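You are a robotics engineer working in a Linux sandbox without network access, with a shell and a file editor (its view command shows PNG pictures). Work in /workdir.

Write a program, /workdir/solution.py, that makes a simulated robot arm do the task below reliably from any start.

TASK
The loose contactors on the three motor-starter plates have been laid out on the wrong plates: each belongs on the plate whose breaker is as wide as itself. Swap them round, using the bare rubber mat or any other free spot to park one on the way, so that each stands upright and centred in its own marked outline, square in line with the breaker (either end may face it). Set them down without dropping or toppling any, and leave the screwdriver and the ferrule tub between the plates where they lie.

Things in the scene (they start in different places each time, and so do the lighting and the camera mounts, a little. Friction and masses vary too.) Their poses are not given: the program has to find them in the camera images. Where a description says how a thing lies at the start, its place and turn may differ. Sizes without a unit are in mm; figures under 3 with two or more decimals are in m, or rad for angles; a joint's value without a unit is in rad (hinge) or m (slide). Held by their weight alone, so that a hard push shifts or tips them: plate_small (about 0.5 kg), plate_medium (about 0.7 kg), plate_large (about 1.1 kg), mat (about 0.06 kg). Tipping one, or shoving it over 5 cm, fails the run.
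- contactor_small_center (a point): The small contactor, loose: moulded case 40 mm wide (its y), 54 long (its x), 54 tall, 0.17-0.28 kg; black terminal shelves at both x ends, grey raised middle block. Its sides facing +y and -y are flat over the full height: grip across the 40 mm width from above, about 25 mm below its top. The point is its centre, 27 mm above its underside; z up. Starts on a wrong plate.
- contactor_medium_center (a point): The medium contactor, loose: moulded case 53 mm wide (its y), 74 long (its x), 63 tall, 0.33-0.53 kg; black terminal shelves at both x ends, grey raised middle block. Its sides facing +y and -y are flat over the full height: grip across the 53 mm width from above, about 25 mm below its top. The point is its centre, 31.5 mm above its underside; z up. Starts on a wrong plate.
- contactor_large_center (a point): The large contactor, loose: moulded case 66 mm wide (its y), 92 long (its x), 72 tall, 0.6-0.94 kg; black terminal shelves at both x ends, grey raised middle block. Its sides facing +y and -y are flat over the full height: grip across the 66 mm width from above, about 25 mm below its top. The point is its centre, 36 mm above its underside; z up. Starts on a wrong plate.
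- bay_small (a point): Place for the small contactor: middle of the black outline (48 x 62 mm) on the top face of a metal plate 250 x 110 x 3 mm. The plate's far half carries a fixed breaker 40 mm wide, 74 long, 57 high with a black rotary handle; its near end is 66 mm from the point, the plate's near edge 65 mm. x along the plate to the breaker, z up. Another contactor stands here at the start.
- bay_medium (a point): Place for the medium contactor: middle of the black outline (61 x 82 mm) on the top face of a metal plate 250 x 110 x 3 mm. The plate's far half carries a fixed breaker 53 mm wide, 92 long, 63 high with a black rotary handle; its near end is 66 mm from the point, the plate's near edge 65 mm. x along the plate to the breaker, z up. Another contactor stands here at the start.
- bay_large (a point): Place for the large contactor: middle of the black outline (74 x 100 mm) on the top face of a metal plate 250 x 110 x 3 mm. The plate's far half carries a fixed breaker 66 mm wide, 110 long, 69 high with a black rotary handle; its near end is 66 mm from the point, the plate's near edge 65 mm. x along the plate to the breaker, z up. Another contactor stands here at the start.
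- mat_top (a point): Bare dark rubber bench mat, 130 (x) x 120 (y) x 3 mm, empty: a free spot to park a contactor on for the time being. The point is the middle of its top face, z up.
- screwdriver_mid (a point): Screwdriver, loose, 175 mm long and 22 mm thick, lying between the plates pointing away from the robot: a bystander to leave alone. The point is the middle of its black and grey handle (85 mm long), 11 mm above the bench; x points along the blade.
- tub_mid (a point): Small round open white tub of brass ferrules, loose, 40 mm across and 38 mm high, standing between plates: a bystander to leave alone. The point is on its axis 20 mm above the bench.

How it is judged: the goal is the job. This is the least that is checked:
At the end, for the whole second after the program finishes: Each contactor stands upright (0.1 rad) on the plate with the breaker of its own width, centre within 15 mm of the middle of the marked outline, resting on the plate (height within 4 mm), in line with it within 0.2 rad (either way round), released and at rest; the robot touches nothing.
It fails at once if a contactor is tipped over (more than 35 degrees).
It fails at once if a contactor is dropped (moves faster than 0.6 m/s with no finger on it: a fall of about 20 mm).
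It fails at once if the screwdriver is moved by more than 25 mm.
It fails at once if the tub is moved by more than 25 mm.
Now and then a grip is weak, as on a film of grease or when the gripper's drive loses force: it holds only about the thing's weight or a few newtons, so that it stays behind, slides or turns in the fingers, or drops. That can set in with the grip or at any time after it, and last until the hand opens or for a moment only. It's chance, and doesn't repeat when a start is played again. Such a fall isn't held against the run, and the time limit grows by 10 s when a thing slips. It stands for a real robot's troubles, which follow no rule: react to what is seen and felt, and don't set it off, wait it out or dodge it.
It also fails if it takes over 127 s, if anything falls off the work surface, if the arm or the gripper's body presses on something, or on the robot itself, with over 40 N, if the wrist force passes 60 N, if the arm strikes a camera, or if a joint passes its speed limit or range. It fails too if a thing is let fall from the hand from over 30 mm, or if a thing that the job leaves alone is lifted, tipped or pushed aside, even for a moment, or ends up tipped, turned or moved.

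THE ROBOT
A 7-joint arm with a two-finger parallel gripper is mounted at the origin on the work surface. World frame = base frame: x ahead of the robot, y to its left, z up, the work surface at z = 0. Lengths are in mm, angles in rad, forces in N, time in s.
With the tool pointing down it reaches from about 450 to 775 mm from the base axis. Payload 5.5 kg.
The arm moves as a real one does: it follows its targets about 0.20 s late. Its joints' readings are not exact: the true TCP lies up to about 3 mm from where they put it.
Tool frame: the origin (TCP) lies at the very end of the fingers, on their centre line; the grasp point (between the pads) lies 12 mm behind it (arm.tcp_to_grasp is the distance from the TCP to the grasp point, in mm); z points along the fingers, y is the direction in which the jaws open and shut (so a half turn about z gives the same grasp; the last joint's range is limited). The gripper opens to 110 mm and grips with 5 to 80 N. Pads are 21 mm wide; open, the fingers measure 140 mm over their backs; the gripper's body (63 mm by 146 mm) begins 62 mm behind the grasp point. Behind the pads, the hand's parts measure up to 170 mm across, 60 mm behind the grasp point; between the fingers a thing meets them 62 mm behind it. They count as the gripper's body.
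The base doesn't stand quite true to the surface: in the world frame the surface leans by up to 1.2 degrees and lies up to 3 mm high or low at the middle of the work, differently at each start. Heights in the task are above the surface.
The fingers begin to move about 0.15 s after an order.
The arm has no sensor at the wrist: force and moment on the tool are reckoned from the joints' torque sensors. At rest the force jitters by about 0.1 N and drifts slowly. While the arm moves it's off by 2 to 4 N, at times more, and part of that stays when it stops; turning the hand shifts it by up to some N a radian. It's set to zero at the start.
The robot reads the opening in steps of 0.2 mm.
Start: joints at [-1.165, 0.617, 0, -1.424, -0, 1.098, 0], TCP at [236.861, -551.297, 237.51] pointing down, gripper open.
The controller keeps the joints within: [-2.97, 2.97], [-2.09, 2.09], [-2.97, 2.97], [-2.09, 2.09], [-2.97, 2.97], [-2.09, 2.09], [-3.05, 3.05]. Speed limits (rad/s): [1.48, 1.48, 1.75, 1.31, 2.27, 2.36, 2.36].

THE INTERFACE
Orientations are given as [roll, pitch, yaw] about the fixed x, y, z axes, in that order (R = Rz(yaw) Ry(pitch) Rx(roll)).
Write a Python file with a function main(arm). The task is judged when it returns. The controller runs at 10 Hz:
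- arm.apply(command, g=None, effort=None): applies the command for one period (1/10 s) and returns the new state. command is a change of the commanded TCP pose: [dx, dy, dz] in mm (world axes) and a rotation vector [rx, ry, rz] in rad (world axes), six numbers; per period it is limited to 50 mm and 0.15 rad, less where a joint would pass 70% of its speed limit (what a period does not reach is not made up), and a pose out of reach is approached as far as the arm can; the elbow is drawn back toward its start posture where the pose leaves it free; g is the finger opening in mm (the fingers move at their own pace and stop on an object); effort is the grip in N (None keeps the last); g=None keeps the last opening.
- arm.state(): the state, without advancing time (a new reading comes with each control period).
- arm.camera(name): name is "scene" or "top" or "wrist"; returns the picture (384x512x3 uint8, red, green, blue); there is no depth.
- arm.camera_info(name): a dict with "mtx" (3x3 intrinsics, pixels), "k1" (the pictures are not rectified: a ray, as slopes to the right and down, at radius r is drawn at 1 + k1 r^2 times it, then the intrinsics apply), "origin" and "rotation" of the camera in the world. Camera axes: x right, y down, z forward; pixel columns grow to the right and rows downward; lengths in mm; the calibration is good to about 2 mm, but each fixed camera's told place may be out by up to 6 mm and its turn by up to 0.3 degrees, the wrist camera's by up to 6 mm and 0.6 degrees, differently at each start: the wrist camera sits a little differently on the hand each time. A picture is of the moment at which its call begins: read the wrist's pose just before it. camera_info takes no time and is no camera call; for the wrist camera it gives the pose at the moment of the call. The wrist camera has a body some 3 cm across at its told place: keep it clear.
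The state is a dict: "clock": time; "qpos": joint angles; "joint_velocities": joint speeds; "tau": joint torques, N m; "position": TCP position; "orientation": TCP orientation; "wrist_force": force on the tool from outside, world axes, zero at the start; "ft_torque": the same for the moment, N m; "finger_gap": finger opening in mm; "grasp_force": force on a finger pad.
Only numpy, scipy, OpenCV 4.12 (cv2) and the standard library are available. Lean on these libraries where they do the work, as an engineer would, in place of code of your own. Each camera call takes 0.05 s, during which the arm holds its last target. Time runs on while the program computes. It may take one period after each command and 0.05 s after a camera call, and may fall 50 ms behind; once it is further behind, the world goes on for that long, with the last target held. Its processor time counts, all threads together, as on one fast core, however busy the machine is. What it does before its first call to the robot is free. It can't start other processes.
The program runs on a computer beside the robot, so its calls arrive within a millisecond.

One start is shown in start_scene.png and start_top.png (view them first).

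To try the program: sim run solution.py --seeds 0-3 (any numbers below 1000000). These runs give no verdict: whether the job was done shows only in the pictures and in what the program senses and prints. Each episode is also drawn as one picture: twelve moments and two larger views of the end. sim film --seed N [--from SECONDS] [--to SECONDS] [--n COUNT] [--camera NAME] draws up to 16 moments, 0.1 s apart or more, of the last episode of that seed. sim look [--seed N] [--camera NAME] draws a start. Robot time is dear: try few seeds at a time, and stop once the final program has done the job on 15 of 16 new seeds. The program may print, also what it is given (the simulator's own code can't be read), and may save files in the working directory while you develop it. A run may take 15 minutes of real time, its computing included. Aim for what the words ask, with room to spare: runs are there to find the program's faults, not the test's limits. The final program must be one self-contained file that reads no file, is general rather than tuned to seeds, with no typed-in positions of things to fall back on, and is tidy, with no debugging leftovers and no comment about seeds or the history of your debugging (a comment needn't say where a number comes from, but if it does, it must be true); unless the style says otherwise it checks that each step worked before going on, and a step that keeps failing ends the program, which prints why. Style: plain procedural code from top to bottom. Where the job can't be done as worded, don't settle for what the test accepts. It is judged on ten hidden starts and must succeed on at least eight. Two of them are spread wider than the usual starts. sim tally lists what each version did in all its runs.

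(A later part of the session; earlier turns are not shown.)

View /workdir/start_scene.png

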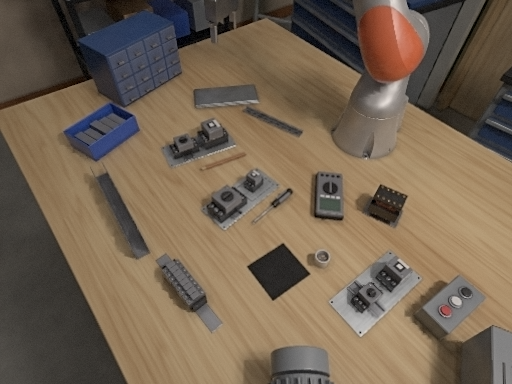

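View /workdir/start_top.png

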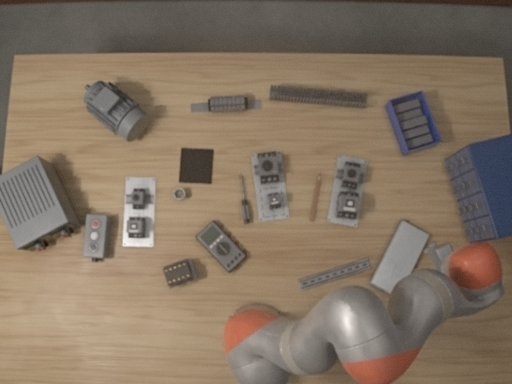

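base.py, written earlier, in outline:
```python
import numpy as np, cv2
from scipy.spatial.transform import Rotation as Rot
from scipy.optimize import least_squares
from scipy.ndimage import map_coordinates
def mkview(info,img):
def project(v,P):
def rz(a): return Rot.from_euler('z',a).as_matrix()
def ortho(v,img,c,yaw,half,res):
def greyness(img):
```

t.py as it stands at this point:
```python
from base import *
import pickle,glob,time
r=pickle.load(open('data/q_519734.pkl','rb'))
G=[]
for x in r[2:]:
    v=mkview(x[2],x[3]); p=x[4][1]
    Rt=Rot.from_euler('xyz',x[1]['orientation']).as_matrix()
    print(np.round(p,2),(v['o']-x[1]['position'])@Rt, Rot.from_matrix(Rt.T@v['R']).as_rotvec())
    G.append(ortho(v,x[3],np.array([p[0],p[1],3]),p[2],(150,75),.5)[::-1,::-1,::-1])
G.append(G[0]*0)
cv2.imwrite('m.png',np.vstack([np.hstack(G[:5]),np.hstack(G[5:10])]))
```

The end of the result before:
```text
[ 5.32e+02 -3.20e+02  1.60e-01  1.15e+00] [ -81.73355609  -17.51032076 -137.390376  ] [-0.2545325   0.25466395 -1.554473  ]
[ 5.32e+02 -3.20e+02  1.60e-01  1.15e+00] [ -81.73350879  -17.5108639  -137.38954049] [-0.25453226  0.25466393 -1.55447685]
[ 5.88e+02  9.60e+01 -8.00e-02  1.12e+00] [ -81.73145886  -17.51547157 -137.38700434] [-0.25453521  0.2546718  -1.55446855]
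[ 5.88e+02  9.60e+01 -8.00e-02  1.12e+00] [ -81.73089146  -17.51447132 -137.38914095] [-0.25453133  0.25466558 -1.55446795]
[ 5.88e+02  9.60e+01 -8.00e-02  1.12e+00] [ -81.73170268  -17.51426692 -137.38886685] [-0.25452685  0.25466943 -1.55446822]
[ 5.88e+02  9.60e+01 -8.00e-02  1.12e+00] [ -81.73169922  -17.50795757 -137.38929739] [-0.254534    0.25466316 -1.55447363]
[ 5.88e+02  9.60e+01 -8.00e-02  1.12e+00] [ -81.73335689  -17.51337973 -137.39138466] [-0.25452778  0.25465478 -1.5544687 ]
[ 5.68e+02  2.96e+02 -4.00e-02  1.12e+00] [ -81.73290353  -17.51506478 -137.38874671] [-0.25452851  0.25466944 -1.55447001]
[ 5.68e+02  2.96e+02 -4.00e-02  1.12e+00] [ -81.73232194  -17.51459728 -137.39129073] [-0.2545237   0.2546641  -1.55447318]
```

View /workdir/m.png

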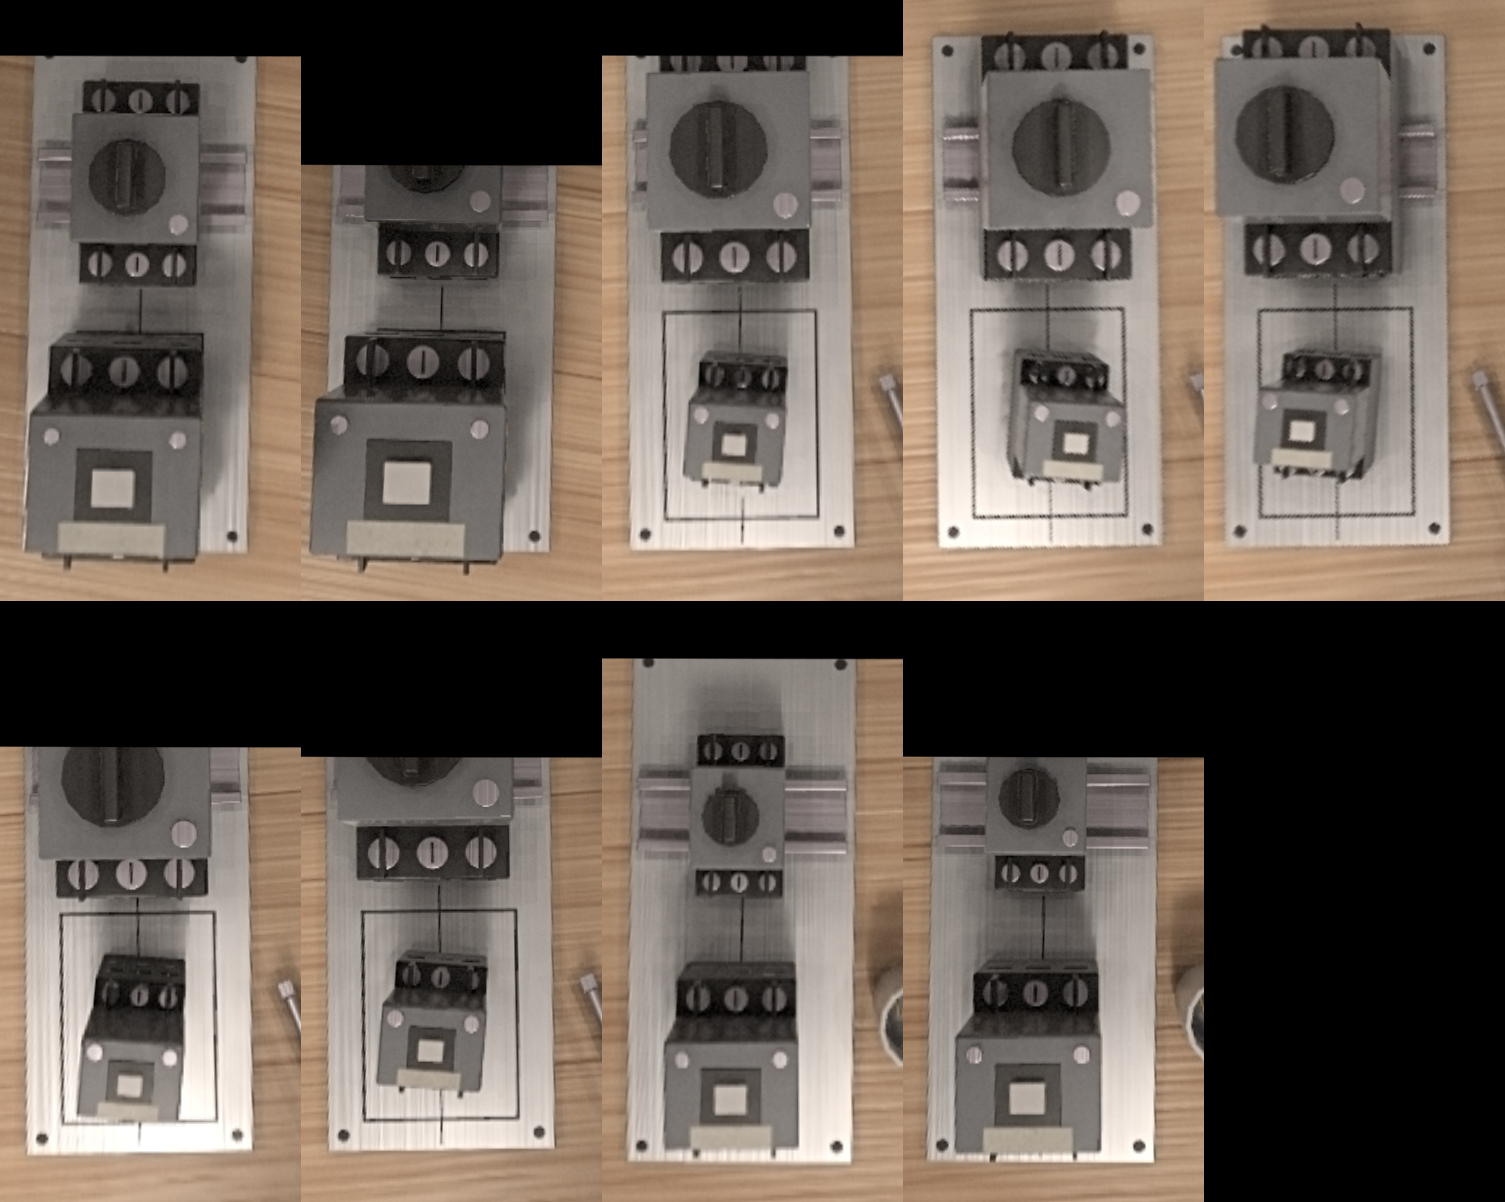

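```bash
cd /workdir; cat >> base.py <<'E'

HOLES=np.array([[118,48,0],[118,-48,0],[-118,48,0],[-118,-48,0.]])
def gray(v): return cv2.cvtColor(v['img'],cv2.COLOR_RGB2GRAY).astype(np.float32)
def locate_plate(v,p):
    g=greyness(v['img']); best=(-9,)
    T=np.zeros((2*45+1,2*21+1),np.float32); X,Y=np.meshgrid(np.arange(-45,46)*3,np.arange(-21,22)*3,indexing='ij')
    T=(np.clip((125-abs(X))/3+.5,0,1)*np.clip((55-abs(Y))/3+.5,0,1)).astype(np.float32)
    c=np.array([p[0],p[1],3])
    for a in p[2]+np.arange(-.14,.141,.02):
        S=cv2.matchTemplate(ortho(v,g,c,a,(135+45,63+45),3),T,cv2.TM_CCOEFF_NORMED)
        _,s,_,(j,i)=cv2.minMaxLoc(S)
        if s>best[0]: best=(s,c+rz(a)@[3*i-45,3*j-45,0],a)
    return best
def find_holes(v,c,a):
    G=gray(v); out=[]
    ring=np.zeros((23,23),np.uint8); cv2.circle(ring,(11,11),10,1,1)
    for k,h in enumerate(HOLES):
        q=c+rz(a)@h
        o=ortho(v,G,q,a,(14,14),.5)
        b=cv2.GaussianBlur(o,(0,0),2.)
        rim=cv2.erode(cv2.GaussianBlur(o,(0,0),1.),ring)
        resp=((rim-b)/(rim+10))[11:-11,11:-11]
        _,s,_,(j,i)=cv2.minMaxLoc(resp); i+=11;j+=11
        w=np.clip(.85*rim[i,j]-o[i-8:i+9,j-8:j+9],0,None); m=cv2.moments(w)
        if s>.2 and m['m00']>0:
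            e=np.array([i-8+m['m01']/m['m00'],j-8+m['m10']/m['m00'],28])*.5-14
            out.append((k,project(v,q+rz(a)@e),s))
    return out
E
cat > t.py <<'E'
from base import *
import pickle,glob,time
np.set_printoptions(precision=3,suppress=True)
r=pickle.load(open('data/q_519734.pkl','rb'))
V=[];obs=[];pl={}
for x in r[2:]:
    v=mkview(x[2],x[3]); k,p,t=x[4]; v['k']=k; V.append(v)
    s,c,a=locate_plate(v,p)
    if t=='lo' or t=='t': c,a=pl[k][:2]
    else: pl[k]=(c,a)
    H=find_holes(v,c,a); print(k,t,round(s,2),c,a,[(h[0],round(h[2],2)) for h in H])
    obs+=[(v,k,h[0],h[1]) for h in H]
def cor(v,x): return dict(v,o=v['o']+v['R']@x[:3],R=v['R']@Rot.from_rotvec(x[3:6]).as_matrix())
def res(x):
    o=[]
    for v,k,h,uv in obs:
        q=x[6+4*k:10+4*k]
        o.append((project(cor(v,x),q[:3]+tilt(x)@rz(q[3])@HOLES[h])-uv)/.3)
    return np.r_[np.concatenate(o),x[:3]/4,x[3:6]/.007]
tilt=lambda x:Rot.from_rotvec([x[18],x[19],0]).as_matrix()
x0=np.r_[np.zeros(6),np.concatenate([np.r_[pl[k][0],pl[k][1]] for k in range(3)]),0,0]
s=least_squares(res,x0,loss='soft_l1'); x=s.x; print(x, (s.fun*.3).round(1), np.sqrt(np.diag(np.linalg.inv(s.jac.T@s.jac))))
pickle.dump(([cor(v,x) for v in V],x),open('cal.pkl','wb'))
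G=[]
for v in V:
    q=x[6+4*v['k']:10+4*v['k']]; w=cor(v,x)
    I=ortho(w,v['img'],q[:3],q[3],(150,75),.5)[::-1,::-1,::-1].copy()
    cv2.rectangle(I,(40,50),(260,550),(0,0,255),1); cv2.drawMarker(I,(150,420),(0,255,0))
    G.append(I)
G.append(G[0]*0)
cv2.imwrite('m.png',np.vstack([np.hstack(G[:5]),np.hstack(G[5:10])]))
E
python3 t.py
```

View /workdir/m.png

```text
0 hi 0.98 [ 528.192 -314.477    3.   ] 0.14000000000000104 [(3, 0.62)]
0 lo 0.59 [ 528.192 -314.477    3.   ] 0.14000000000000104 [(3, 0.61)]
1 hi 0.96 [588.36  101.989   3.   ] -0.059999999999999165 [(2, 0.61), (3, 0.63)]
1 l 0.95 [591.174  98.815   3.   ] -0.059999999999999165 [(0, 0.61), (1, 0.59), (2, 0.58), (3, 0.64)]
1 r 0.93 [594.529 104.624   3.   ] -0.059999999999999165 [(1, 0.61), (2, 0.6), (3, 0.62)]
1 t 0.68 [594.529 104.624   3.   ] -0.059999999999999165 [(2, 0.6), (3, 0.52)]
1 lo 0.65 [594.529 104.624   3.   ] -0.059999999999999165 [(2, 0.63), (3, 0.6)]
2 hi 0.94 [562.245 302.235   3.   ] -0.03999999999999915 [(2, 0.66), (3, 0.64)]
2 lo 0.65 [562.245 302.235   3.   ] -0.03999999999999915 [(2, 0.64), (3, 0.62)]
[  -1.466   -1.666   -0.345    0.003    0.004    0.002  538.149 -308.219
   16.32     0.18   595.418  101.786    7.394   -0.069  569.936  300.977
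    8.354   -0.051    0.006   -0.003] [-0.   0.1  0.  -0.1 -0.3 -0.   0.1  0.  -0.6 -0.1  0.2  1.2  0.  -0.4
  0.3 -0.1  0.1  0.1 -0.2 -0.   0.  -0.3 -0.1 -0.   0.2 -0.  -0.1  0.2
  0.1  0.1 -0.1 -0.   0.1  0.   0.1  0.  -0.  -0.  -0.1 -0.1 -0.   0.1
  0.2  0.1] [1.111 0.975 1.107 0.002 0.003 0.005   nan   nan   nan   nan 0.306 0.239
 1.213 0.004 0.591 0.695 1.832 0.007 0.006 0.007]
/workdir/t.py:22: RuntimeWarning: invalid value encountered in sqrt
  s=least_squares(res,x0,loss='soft_l1'); x=s.x; print(x, (s.fun*.3).round(1), np.sqrt(np.diag(np.linalg.inv(s.jac.T@s.jac))))
```

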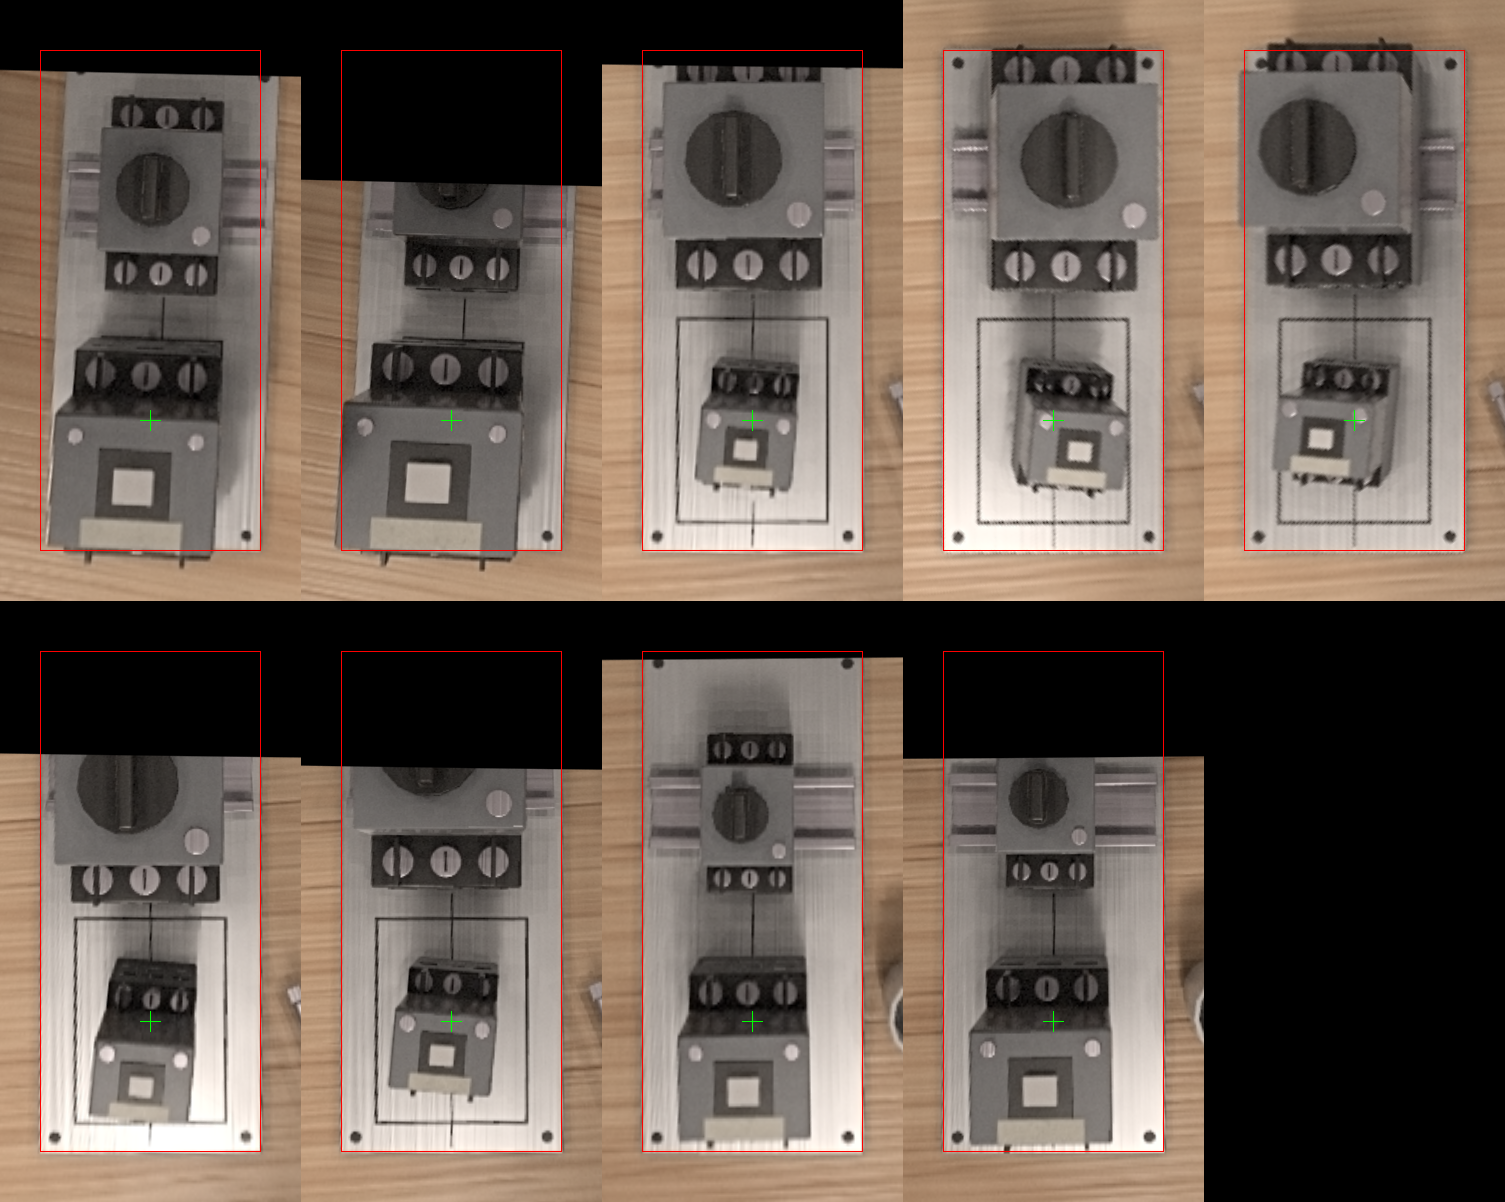

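```bash
cd /workdir; cat base.py > probe.py; cat >> probe.py <<'E'
import pickle
def main(arm):
    rec=[]
    def snap(n,tag=None):
        s=arm.state(); i=arm.camera_info(n); rec.append((n,s,i,arm.camera(n),tag))
    snap('top'); snap('scene')
    pl=sorted(find_plates(mkview(rec[0][2],rec[0][3]))[0][:3],key=lambda p:p[1])
    s=arm.state(); P=np.array(s['position']); R=Rot.from_euler('xyz',s['orientation'])
    def go(p,yaw,tilt=0):
        nonlocal P,R
        Rt=Rot.from_euler('xyz',[np.pi,tilt,np.pi+yaw]); d=np.array(p)-P; r=(Rt*R.inv()).as_rotvec()
        n=int(max(np.linalg.norm(d)/30,np.linalg.norm(r)/.12))+1
        for k in range(n): arm.apply(np.r_[d/n,r/n])
        P=np.array(p,float);R=Rt
        for k in range(6): s=arm.apply(np.zeros(6))
        print((s['position']-P).round(1),s['qpos'].round(2))
    for k,p in enumerate(pl):
        b=np.array([p[0],p[1],0]); Q=rz(p[2])
        for y in ([.8,-.8] if k!=1 else [-.8,.8]):
            go(b+Q@[0,0,190]+rz(p[2]+y)@[-25,-17,0],p[2]+y); snap('wrist',(k,p,'hi'))
        if k==1:
            go(b+Q@[-30,0,190],p[2],.25); snap('wrist',(k,p,'hi'))
        go(b+Q@[-60,0,115],p[2]); snap('wrist',(k,p,'lo'))
    pickle.dump(rec,open('data/r_%d.pkl'%int(rec[0][3].sum()),'wb'))
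E
sim run probe.py --seeds 2-4; ls data; python3 -c "
import cv2,numpy as np,pickle,glob
F=sorted(glob.glob('data/r_*'))
r=pickle.load(open(F[0],'rb'))
I=[x[3][...,::-1] for x in r]
cv2.imwrite('m.png',np.vstack([np.hstack(I[0:4]),np.hstack(I[4:8]),np.hstack(I[8:12])]))
"
```

View /workdir/m.png

```text
seed 2: ran (18.6 s, 0.3 s of it while the program computed)
  peaks (forces smoothed over 0.04 s; joint_speed as a share of its limit): {'wrist_N': 3.25, 'joint_speed': 0.57}
  printed:
    [-0.1 -0.1 -0. ] [-0.8   0.72  0.29 -1.42 -0.22  1.04 -1.11]
    [ 0. -0.  0.] [-0.51  0.63 -0.11 -1.55  0.08  0.97  0.32]
    [ 0.  -0.   0.1] [-0.67  0.7   0.07 -1.67 -0.07  0.78 -0.41]
    [-0.  -0.2 -0. ] [ 0.19  0.62 -0.07 -1.55  0.05  0.97  1.07]
    [-0.  0. -0.] [-0.07  0.66  0.22 -1.51 -0.16  0.99 -0.45]
    [ 0. -0.  0.] [ 0.23  0.51 -0.07 -1.78 -0.08  0.62  0.39]
    [ 0.1 -0.   0.1] [ 0.15  0.68 -0.   -1.69  0.    0.77  0.31]
    [ 0.1 -0.1 -0.1] [ 0.33  0.54  0.17 -1.71 -0.11  0.91 -0.1 ]
    [ 0. -0. -0.] [ 0.66  0.54 -0.16 -1.7   0.11  0.91  1.41]
    [ 0.  -0.   0.1] [ 0.53  0.62  0.05 -1.82 -0.04  0.71  0.76]
seed 3: ran (18.88 s, 0.28 s of it while the program computed)
  peaks (forces smoothed over 0.04 s; joint_speed as a share of its limit): {'wrist_N': 3.31, 'joint_speed': 0.55}
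  printed:
    [-0.1 -0.  -0. ] [-0.9   0.62  0.31 -1.6  -0.22  0.96 -1.31]
    [ 0. -0. -0.] [-0.57  0.52 -0.1  -1.73  0.06  0.89  0.1 ]
    [0.  0.  0.1] [-0.76  0.61  0.08 -1.83 -0.07  0.7  -0.63]
    [-0.1 -0.2 -0. ] [ 0.2   0.63 -0.04 -1.54  0.03  0.97  0.91]
    [-0.  0. -0.] [-0.05  0.68  0.23 -1.46 -0.17  1.01 -0.62]
    [ 0. -0. -0.] [ 0.2   0.51 -0.03 -1.77 -0.03  0.61  0.16]
    [ 0.1 -0.   0.1] [ 0.17  0.69 -0.   -1.68  0.    0.78  0.12]
    [-0.  -0.1 -0.1] [ 0.36  0.82  0.12 -1.2  -0.1   1.12 -0.2 ]
    [-0. -0. -0.] [ 0.59  0.82 -0.17 -1.21  0.14  1.13  1.33]
    [0.  0.  0.1] [ 0.49  0.85  0.03 -1.36 -0.03  0.93  0.65]
seed 4: ran (18.28 s, 0.28 s of it while the program computed)
  peaks (forces smoothed over 0.04 s; joint_speed as a share of its limit): {'wrist_N': 3.29, 'joint_speed': 0.69}
  printed:
    [-0.1 -0.1 -0. ] [-0.63  0.78  0.3  -1.31 -0.24  1.09 -1.02]
    [ 0. -0. -0.] [-0.35  0.69 -0.1  -1.44  0.08  1.02  0.41]
    [0.  0.  0.1] [-0.49  0.75  0.08 -1.57 -0.07  0.83 -0.31]
    [ 0.  -0.2 -0. ] [ 0.14  0.47 -0.03 -1.81  0.02  0.86  0.74]
    [-0.  0. -0.] [-0.13  0.53  0.23 -1.73 -0.15  0.9  -0.79]
    [ 0. -0. -0.] [ 0.07  0.36  0.03 -2.02  0.01  0.51 -0.08]
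    [0.1 0.  0.1] [ 0.09  0.55  0.01 -1.94 -0.01  0.65 -0.05]
    [-2.2 -2.1 -1.1] [ 0.21  0.78  0.16 -1.29 -0.13  1.08 -0.53]
    [-2.1 -2.  -1.1] [ 0.47  0.74 -0.17 -1.35  0.13  1.06  0.97]
    [-2.1 -2.  -1. ] [ 0.34  0.78  0.04 -1.5  -0.04  0.86  0.29]
seed 2 drawn, picture: /workdir/pics/film_9_2.png
seed 3 drawn, picture: /workdir/pics/film_9_3.png
seed 4 drawn, picture: /workdir/pics/film_9_4.png
3 run
p_519734.pkl
q_519734.pkl
r_61767659.pkl
r_68536479.pkl
r_70189731.pkl
```

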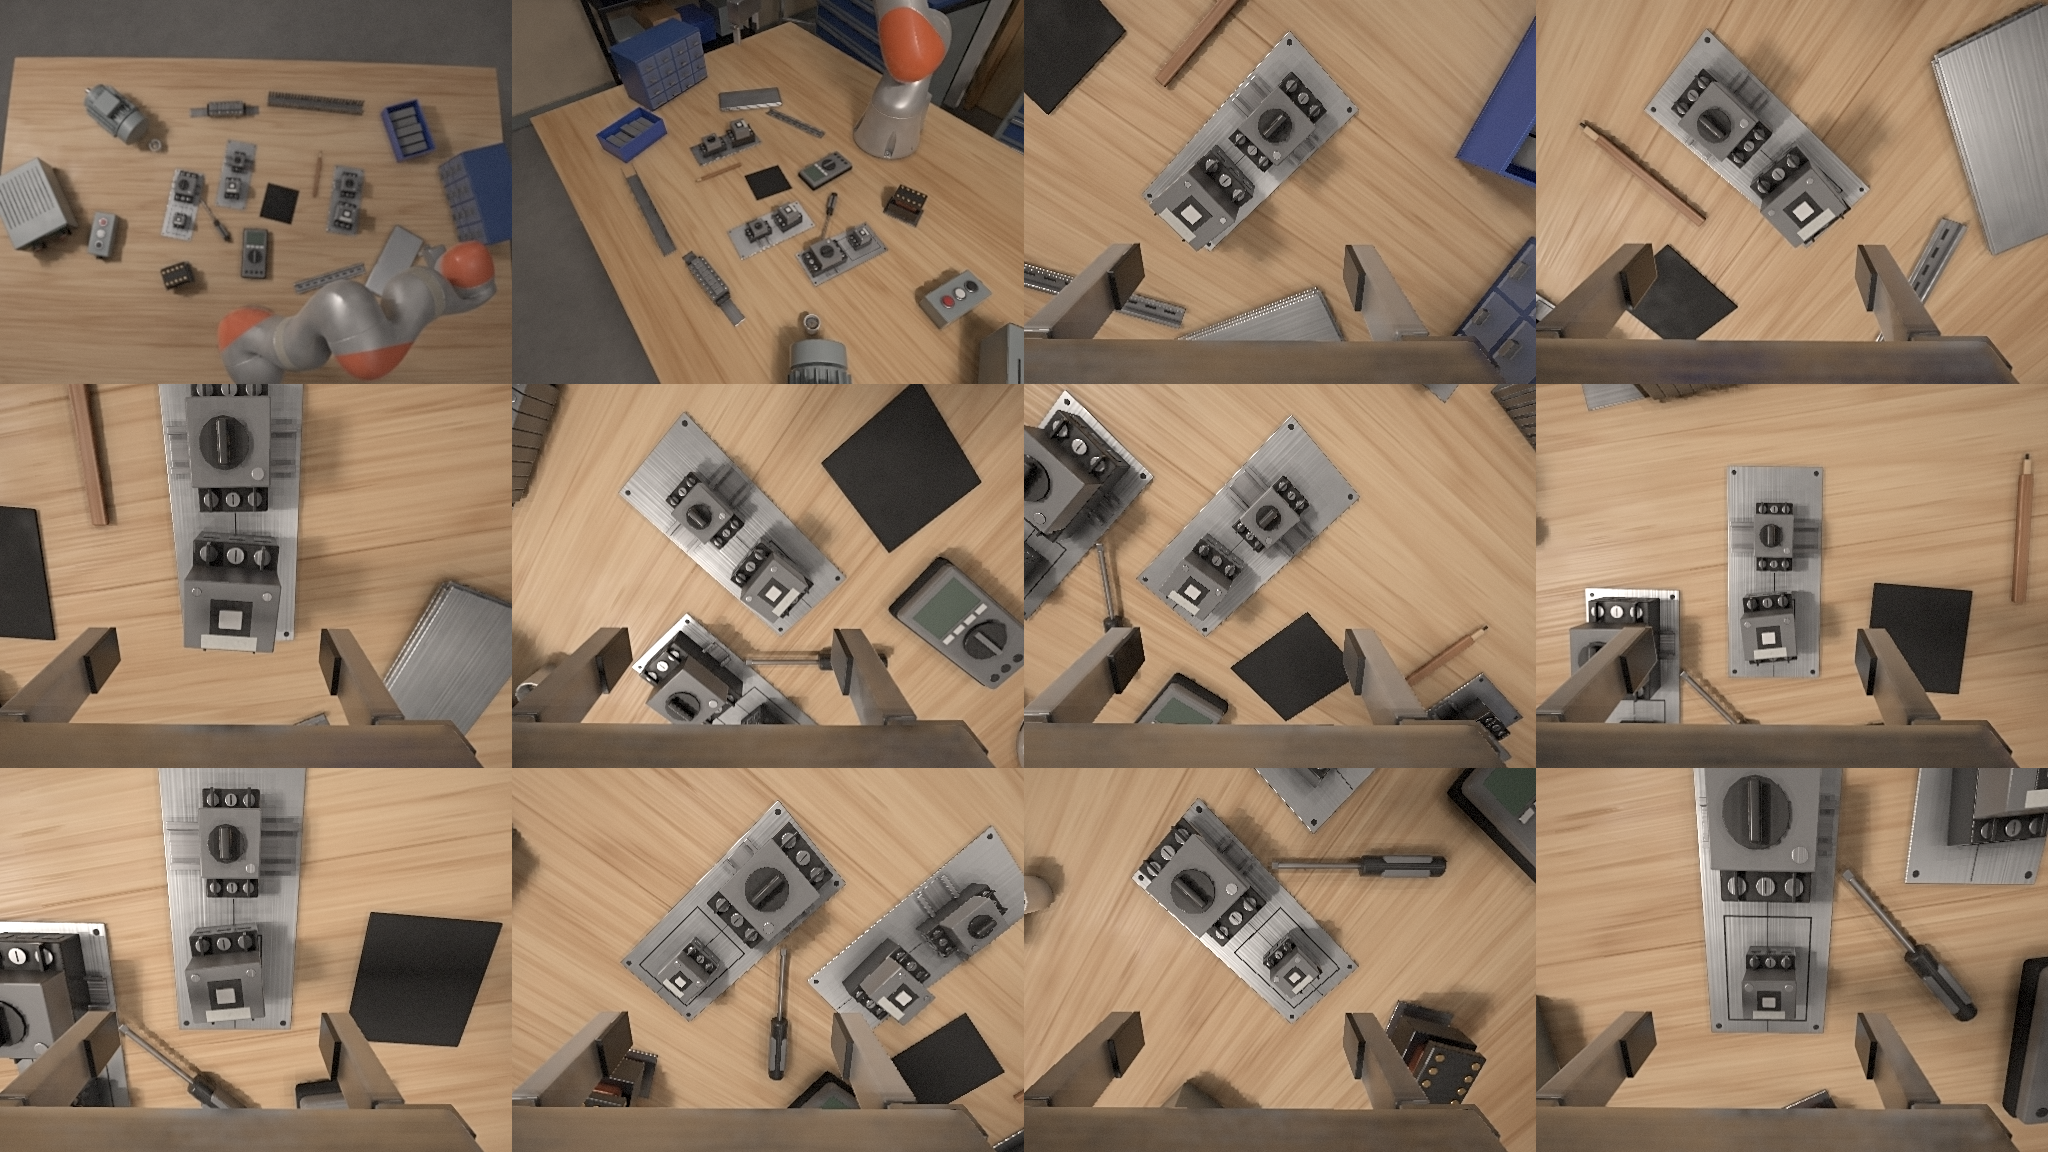

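```bash
cd /workdir; cat > t.py <<'E'
from base import *
import pickle,glob,time
np.set_printoptions(precision=3,suppress=True,linewidth=160)
ALL=[]
for f in sorted(glob.glob('data/r_*')):
  r=pickle.load(open(f,'rb'))
  V=[];obs=[];pl={}
  for x in r[2:]:
    v=mkview(x[2],x[3]); k,p,t=x[4]; v['k']=k; v['t']=t; V.append(v)
    s,c,a=locate_plate(v,p)
    if t=='lo': c,a=pl[k][:2]
    else: pl[k]=(c,a)
    H=find_holes(v,c,a); print(k,t,round(s,2),c,round(a,2),[(h[0],round(h[2],2)) for h in H])
    obs+=[(v,k,h[0],h[1]) for h in H]
  def cor(v,x): return dict(v,o=v['o']+v['R']@x[:3],R=v['R']@Rot.from_rotvec(x[3:6]).as_matrix())
  def res(x):
    o=[]
    for v,k,h,uv in obs:
        q=x[6+4*k:10+4*k]
        o.append((project(cor(v,x),q[:3]+tilt(x)@rz(q[3])@HOLES[h])-uv)/.3)
    n=tilt(x)[:,2]
    return np.r_[np.concatenate(o),x[:3]/4,x[3:6]/.007,[(n@(x[6+4*k:9+4*k]-[550,0,x[20]]))/.5 for k in range(3)]]
  tilt=lambda x:Rot.from_rotvec([x[18],x[19],0]).as_matrix()
  x0=np.r_[np.zeros(6),np.concatenate([np.r_[pl[k][0],pl[k][1]] for k in range(3)]),0,0,3]
  s=least_squares(res,x0,loss='soft_l1'); x=s.x; print(x, (s.fun*.3).round(1), np.sqrt(np.diag(np.linalg.inv(s.jac.T@s.jac))),sep='\n')
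  ALL.append(([cor(v,x) for v in V],x))
pickle.dump(ALL,open('cal.pkl','wb'))
E
python3 t.py
cat > t2.py <<'E'
from base import *
import pickle
ALL=pickle.load(open('cal.pkl','rb'))
V,x=ALL[0]
rows=[]
for k,H,HB,LB in [(0,72,63,92),(1,63,57,74),(2,54,69,110)]:
    q=x[6+4*k:10+4*k]; W=[v for v in V if v['k']==k]; row=[]
    for v in [W[0],W[1],W[-1]]:
        row.append(ortho(v,v['img'],q[:3]+rz(q[3])@[-60,0,H],q[3],(50,50),.2)[::-1,::-1,::-1].copy())
    v=W[0]; row.append(ortho(v,v['img'],q[:3]+rz(q[3])@[6+LB/2,0,HB],q[3],(50,50),.2)[::-1,::-1,::-1].copy())
    for I in row:
        for t in range(0,501,50):
            for u in range(0,501,50): cv2.circle(I,(t,u),1,(0,0,255) if 250 in (t,u) else (0,255,0),-1)
    rows.append(np.hstack(row))
cv2.imwrite('m.png',np.vstack(rows))
E
python3 t2.py
```

View /workdir/m.png

```text
0 hi 0.95 [ 498.251 -332.685    3.   ] -0.14 [(0, 0.6), (1, 0.6), (2, 0.6), (3, 0.48)]
0 hi 0.94 [ 499.115 -326.566    3.   ] -0.16 [(0, 0.58), (1, 0.58), (3, 0.57)]
0 lo 0.81 [ 499.115 -326.566    3.   ] -0.16 [(3, 0.58)]
1 hi 0.97 [587.593  76.396   3.   ] -0.16 [(0, 0.59), (1, 0.57), (2, 0.59), (3, 0.62)]
1 hi 0.98 [586.159  67.511   3.   ] -0.16 [(0, 0.6), (1, 0.58), (2, 0.56), (3, 0.63)]
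1 hi 0.97 [586.608  70.66    3.   ] -0.18 [(0, 0.59), (1, 0.58), (2, 0.58), (3, 0.62)]
1 lo 0.81 [586.608  70.66    3.   ] -0.18 [(2, 0.55), (3, 0.6)]
2 hi 0.98 [471.12  256.245   3.   ] -0.18 [(0, 0.58), (1, 0.53), (2, 0.54), (3, 0.57)]
2 hi 0.98 [469.779 265.637   3.   ] -0.18 [(0, 0.6), (1, 0.58), (2, 0.63), (3, 0.57)]
2 lo 0.82 [469.779 265.637   3.   ] -0.18 [(2, 0.54), (3, 0.54)]
[  -0.763   -6.187   -4.158   -0.003   -0.001   -0.001  503.639 -329.908   -2.516   -0.147  590.656   70.992    3.255   -0.169  476.222  261.038    5.217
   -0.183    0.013    0.005    1.763]
[-0.1 -0.3  0.1  0.3 -0.3 -0.6  0.7  0.1 -0.1  0.5  0.4 -0.1 -0.  -0.1  0.   0.   0.1  0.4  0.2 -0.1 -0.6 -0.   0.  -0.3 -0.2 -0.2  0.   0.5 -0.3 -0.6  0.8
  0.5 -0.4  0.4  0.2  0.2 -0.3 -0.4  0.6 -0.3 -0.5 -0.1  0.6  0.  -0.5  0.   0.   0.3 -0.  -0.4  0.7  0.2 -0.1  0.7  0.2 -0.3 -0.6  0.2  0.1 -0.3 -0.6 -0.1
  0.2  0.  -0.1 -0.5 -0.3 -0.1 -0.  -0.  -0.1  0.4 -0.2]
[0.869 1.169 1.377 0.003 0.002 0.005 0.263 0.202 1.535 0.005 0.254 0.225 1.51  0.005 0.268 0.227 1.532 0.005 0.002 0.004 1.623]
0 hi 0.94 [ 444. -317.    3.] 0.0 [(0, 0.61), (1, 0.63), (2, 0.61), (3, 0.61)]
0 hi 0.94 [ 447. -317.    3.] 0.0 [(0, 0.64), (1, 0.61), (3, 0.63)]
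0 lo 0.76 [ 447. -317.    3.] 0.0 [(3, 0.61)]
1 hi 0.98 [602.638 101.113   3.   ] 0.04 [(0, 0.61), (1, 0.61), (2, 0.58), (3, 0.62)]
1 hi 0.98 [599.76   97.995   3.   ] 0.04 [(0, 0.62), (1, 0.59), (2, 0.61), (3, 0.67)]
1 hi 0.98 [599.64  100.993   3.   ] 0.04 [(0, 0.66), (1, 0.59), (2, 0.61), (3, 0.65)]
1 lo 0.73 [599.64  100.993   3.   ] 0.04 [(2, 0.58), (3, 0.67)]
2 hi 0.98 [616.837 309.941   3.   ] -0.14 [(0, 0.65), (1, 0.62), (2, 0.55), (3, 0.6)]
2 hi 0.97 [620.227 312.493   3.   ] -0.14 [(0, 0.51), (1, 0.63), (2, 0.55), (3, 0.6)]
2 lo 0.71 [620.227 312.493   3.   ] -0.14 [(2, 0.56), (3, 0.59)]
[   0.185   -1.709    0.027    0.001    0.004    0.003  446.251 -318.4     -2.762    0.003  600.2     98.212    2.551    0.03   619.397  309.278    4.395
   -0.139    0.008   -0.01     1.09 ]
[-0.1 -0.3  0.1  0.2 -0.3 -0.4  0.5  0.1 -0.1  0.5  0.4 -0.1  0.1 -0.2 -0.  -0.   0.   0.3  0.3 -0.2 -0.7  0.1  0.1 -0.4 -0.2 -0.1  0.1  0.4 -0.1 -0.4  0.6
  0.3 -0.4  0.3  0.   0.2 -0.7 -0.3  0.5 -0.3 -0.7  0.   0.3  0.  -0.3 -0.   0.   0.3  0.  -0.4  0.7  0.3 -0.   0.5  0.2 -0.2 -0.6  0.  -0.1 -0.4 -0.7  0.
  0.2  0.1  0.  -0.1  0.   0.   0.2  0.1 -0.1  0.1 -0. ]
[0.873 0.996 1.162 0.003 0.002 0.005 0.256 0.196 1.293 0.005 0.263 0.198 1.263 0.005 0.266 0.207 1.296 0.005 0.002 0.004 1.302]
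0 hi 0.97 [ 592.984 -252.54     3.   ] -0.06 [(0, 0.65), (1, 0.6), (2, 0.59), (3, 0.65)]
0 hi 0.99 [ 596.158 -249.725    3.   ] -0.06 [(0, 0.65), (1, 0.64), (2, 0.58), (3, 0.63)]
0 lo 0.69 [ 596.158 -249.725    3.   ] -0.06 [(2, 0.33), (3, 0.6)]
1 hi 0.97 [528.318  60.563   3.   ] 0.18 [(0, 0.56), (1, 0.62), (2, 0.56), (3, 0.56)]
1 hi 0.97 [528.855  57.611   3.   ] 0.18 [(0, 0.61), (1, 0.62), (2, 0.63), (3, 0.51)]
1 hi 0.97 [528.855  57.611   3.   ] 0.18 [(0, 0.64), (1, 0.6), (2, 0.61), (3, 0.55)]
1 lo 0.69 [528.855  57.611   3.   ] 0.18 [(2, 0.58), (3, 0.51)]
2 hi 0.93 [628.217 231.034   3.   ] 0.12 [(0, 0.61), (1, 0.6), (2, 0.58), (3, 0.6)]
2 hi 0.94 [631.195 231.393   3.   ] 0.12 [(0, 0.66), (1, 0.65), (3, 0.6)]
2 lo 0.69 [631.195 231.393   3.   ] 0.12 [(3, 0.63)]
[   0.258    0.56    -6.389   -0.       0.003    0.008  595.713 -251.524    6.073   -0.064  530.503   58.58     5.53     0.179  631.339  230.267    3.737
    0.119   -0.005    0.015    5.695]
[-0.3 -0.1  0.2  0.3 -0.1 -0.4  0.8  0.1  0.   0.6  0.3 -0.1 -0.5  0.1  0.1 -0.3 -0.4  0.1  0.2 -0.1 -0.1  0.5  0.4 -0.4 -0.5  0.1  0.1 -0.4 -0.3 -0.1  0.2
  0.6 -0.  -0.2  0.6  0.3 -0.7  0.3  0.1  0.3 -0.5 -0.2  0.3 -0.2 -0.5  0.   0.2  0.  -0.3 -0.1  0.   0.5 -0.1 -0.5  0.5 -0.1 -0.1  0.4  0.3 -0.2 -0.1 -0.2
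 -0.   0.1  0.   0.  -0.5 -0.   0.1  0.3 -0.1 -0.1  0.2]
[0.88  1.03  1.271 0.003 0.002 0.006 0.267 0.197 1.45  0.006 0.279 0.198 1.399 0.005 0.267 0.209 1.462 0.005 0.002 0.004 1.421]
```

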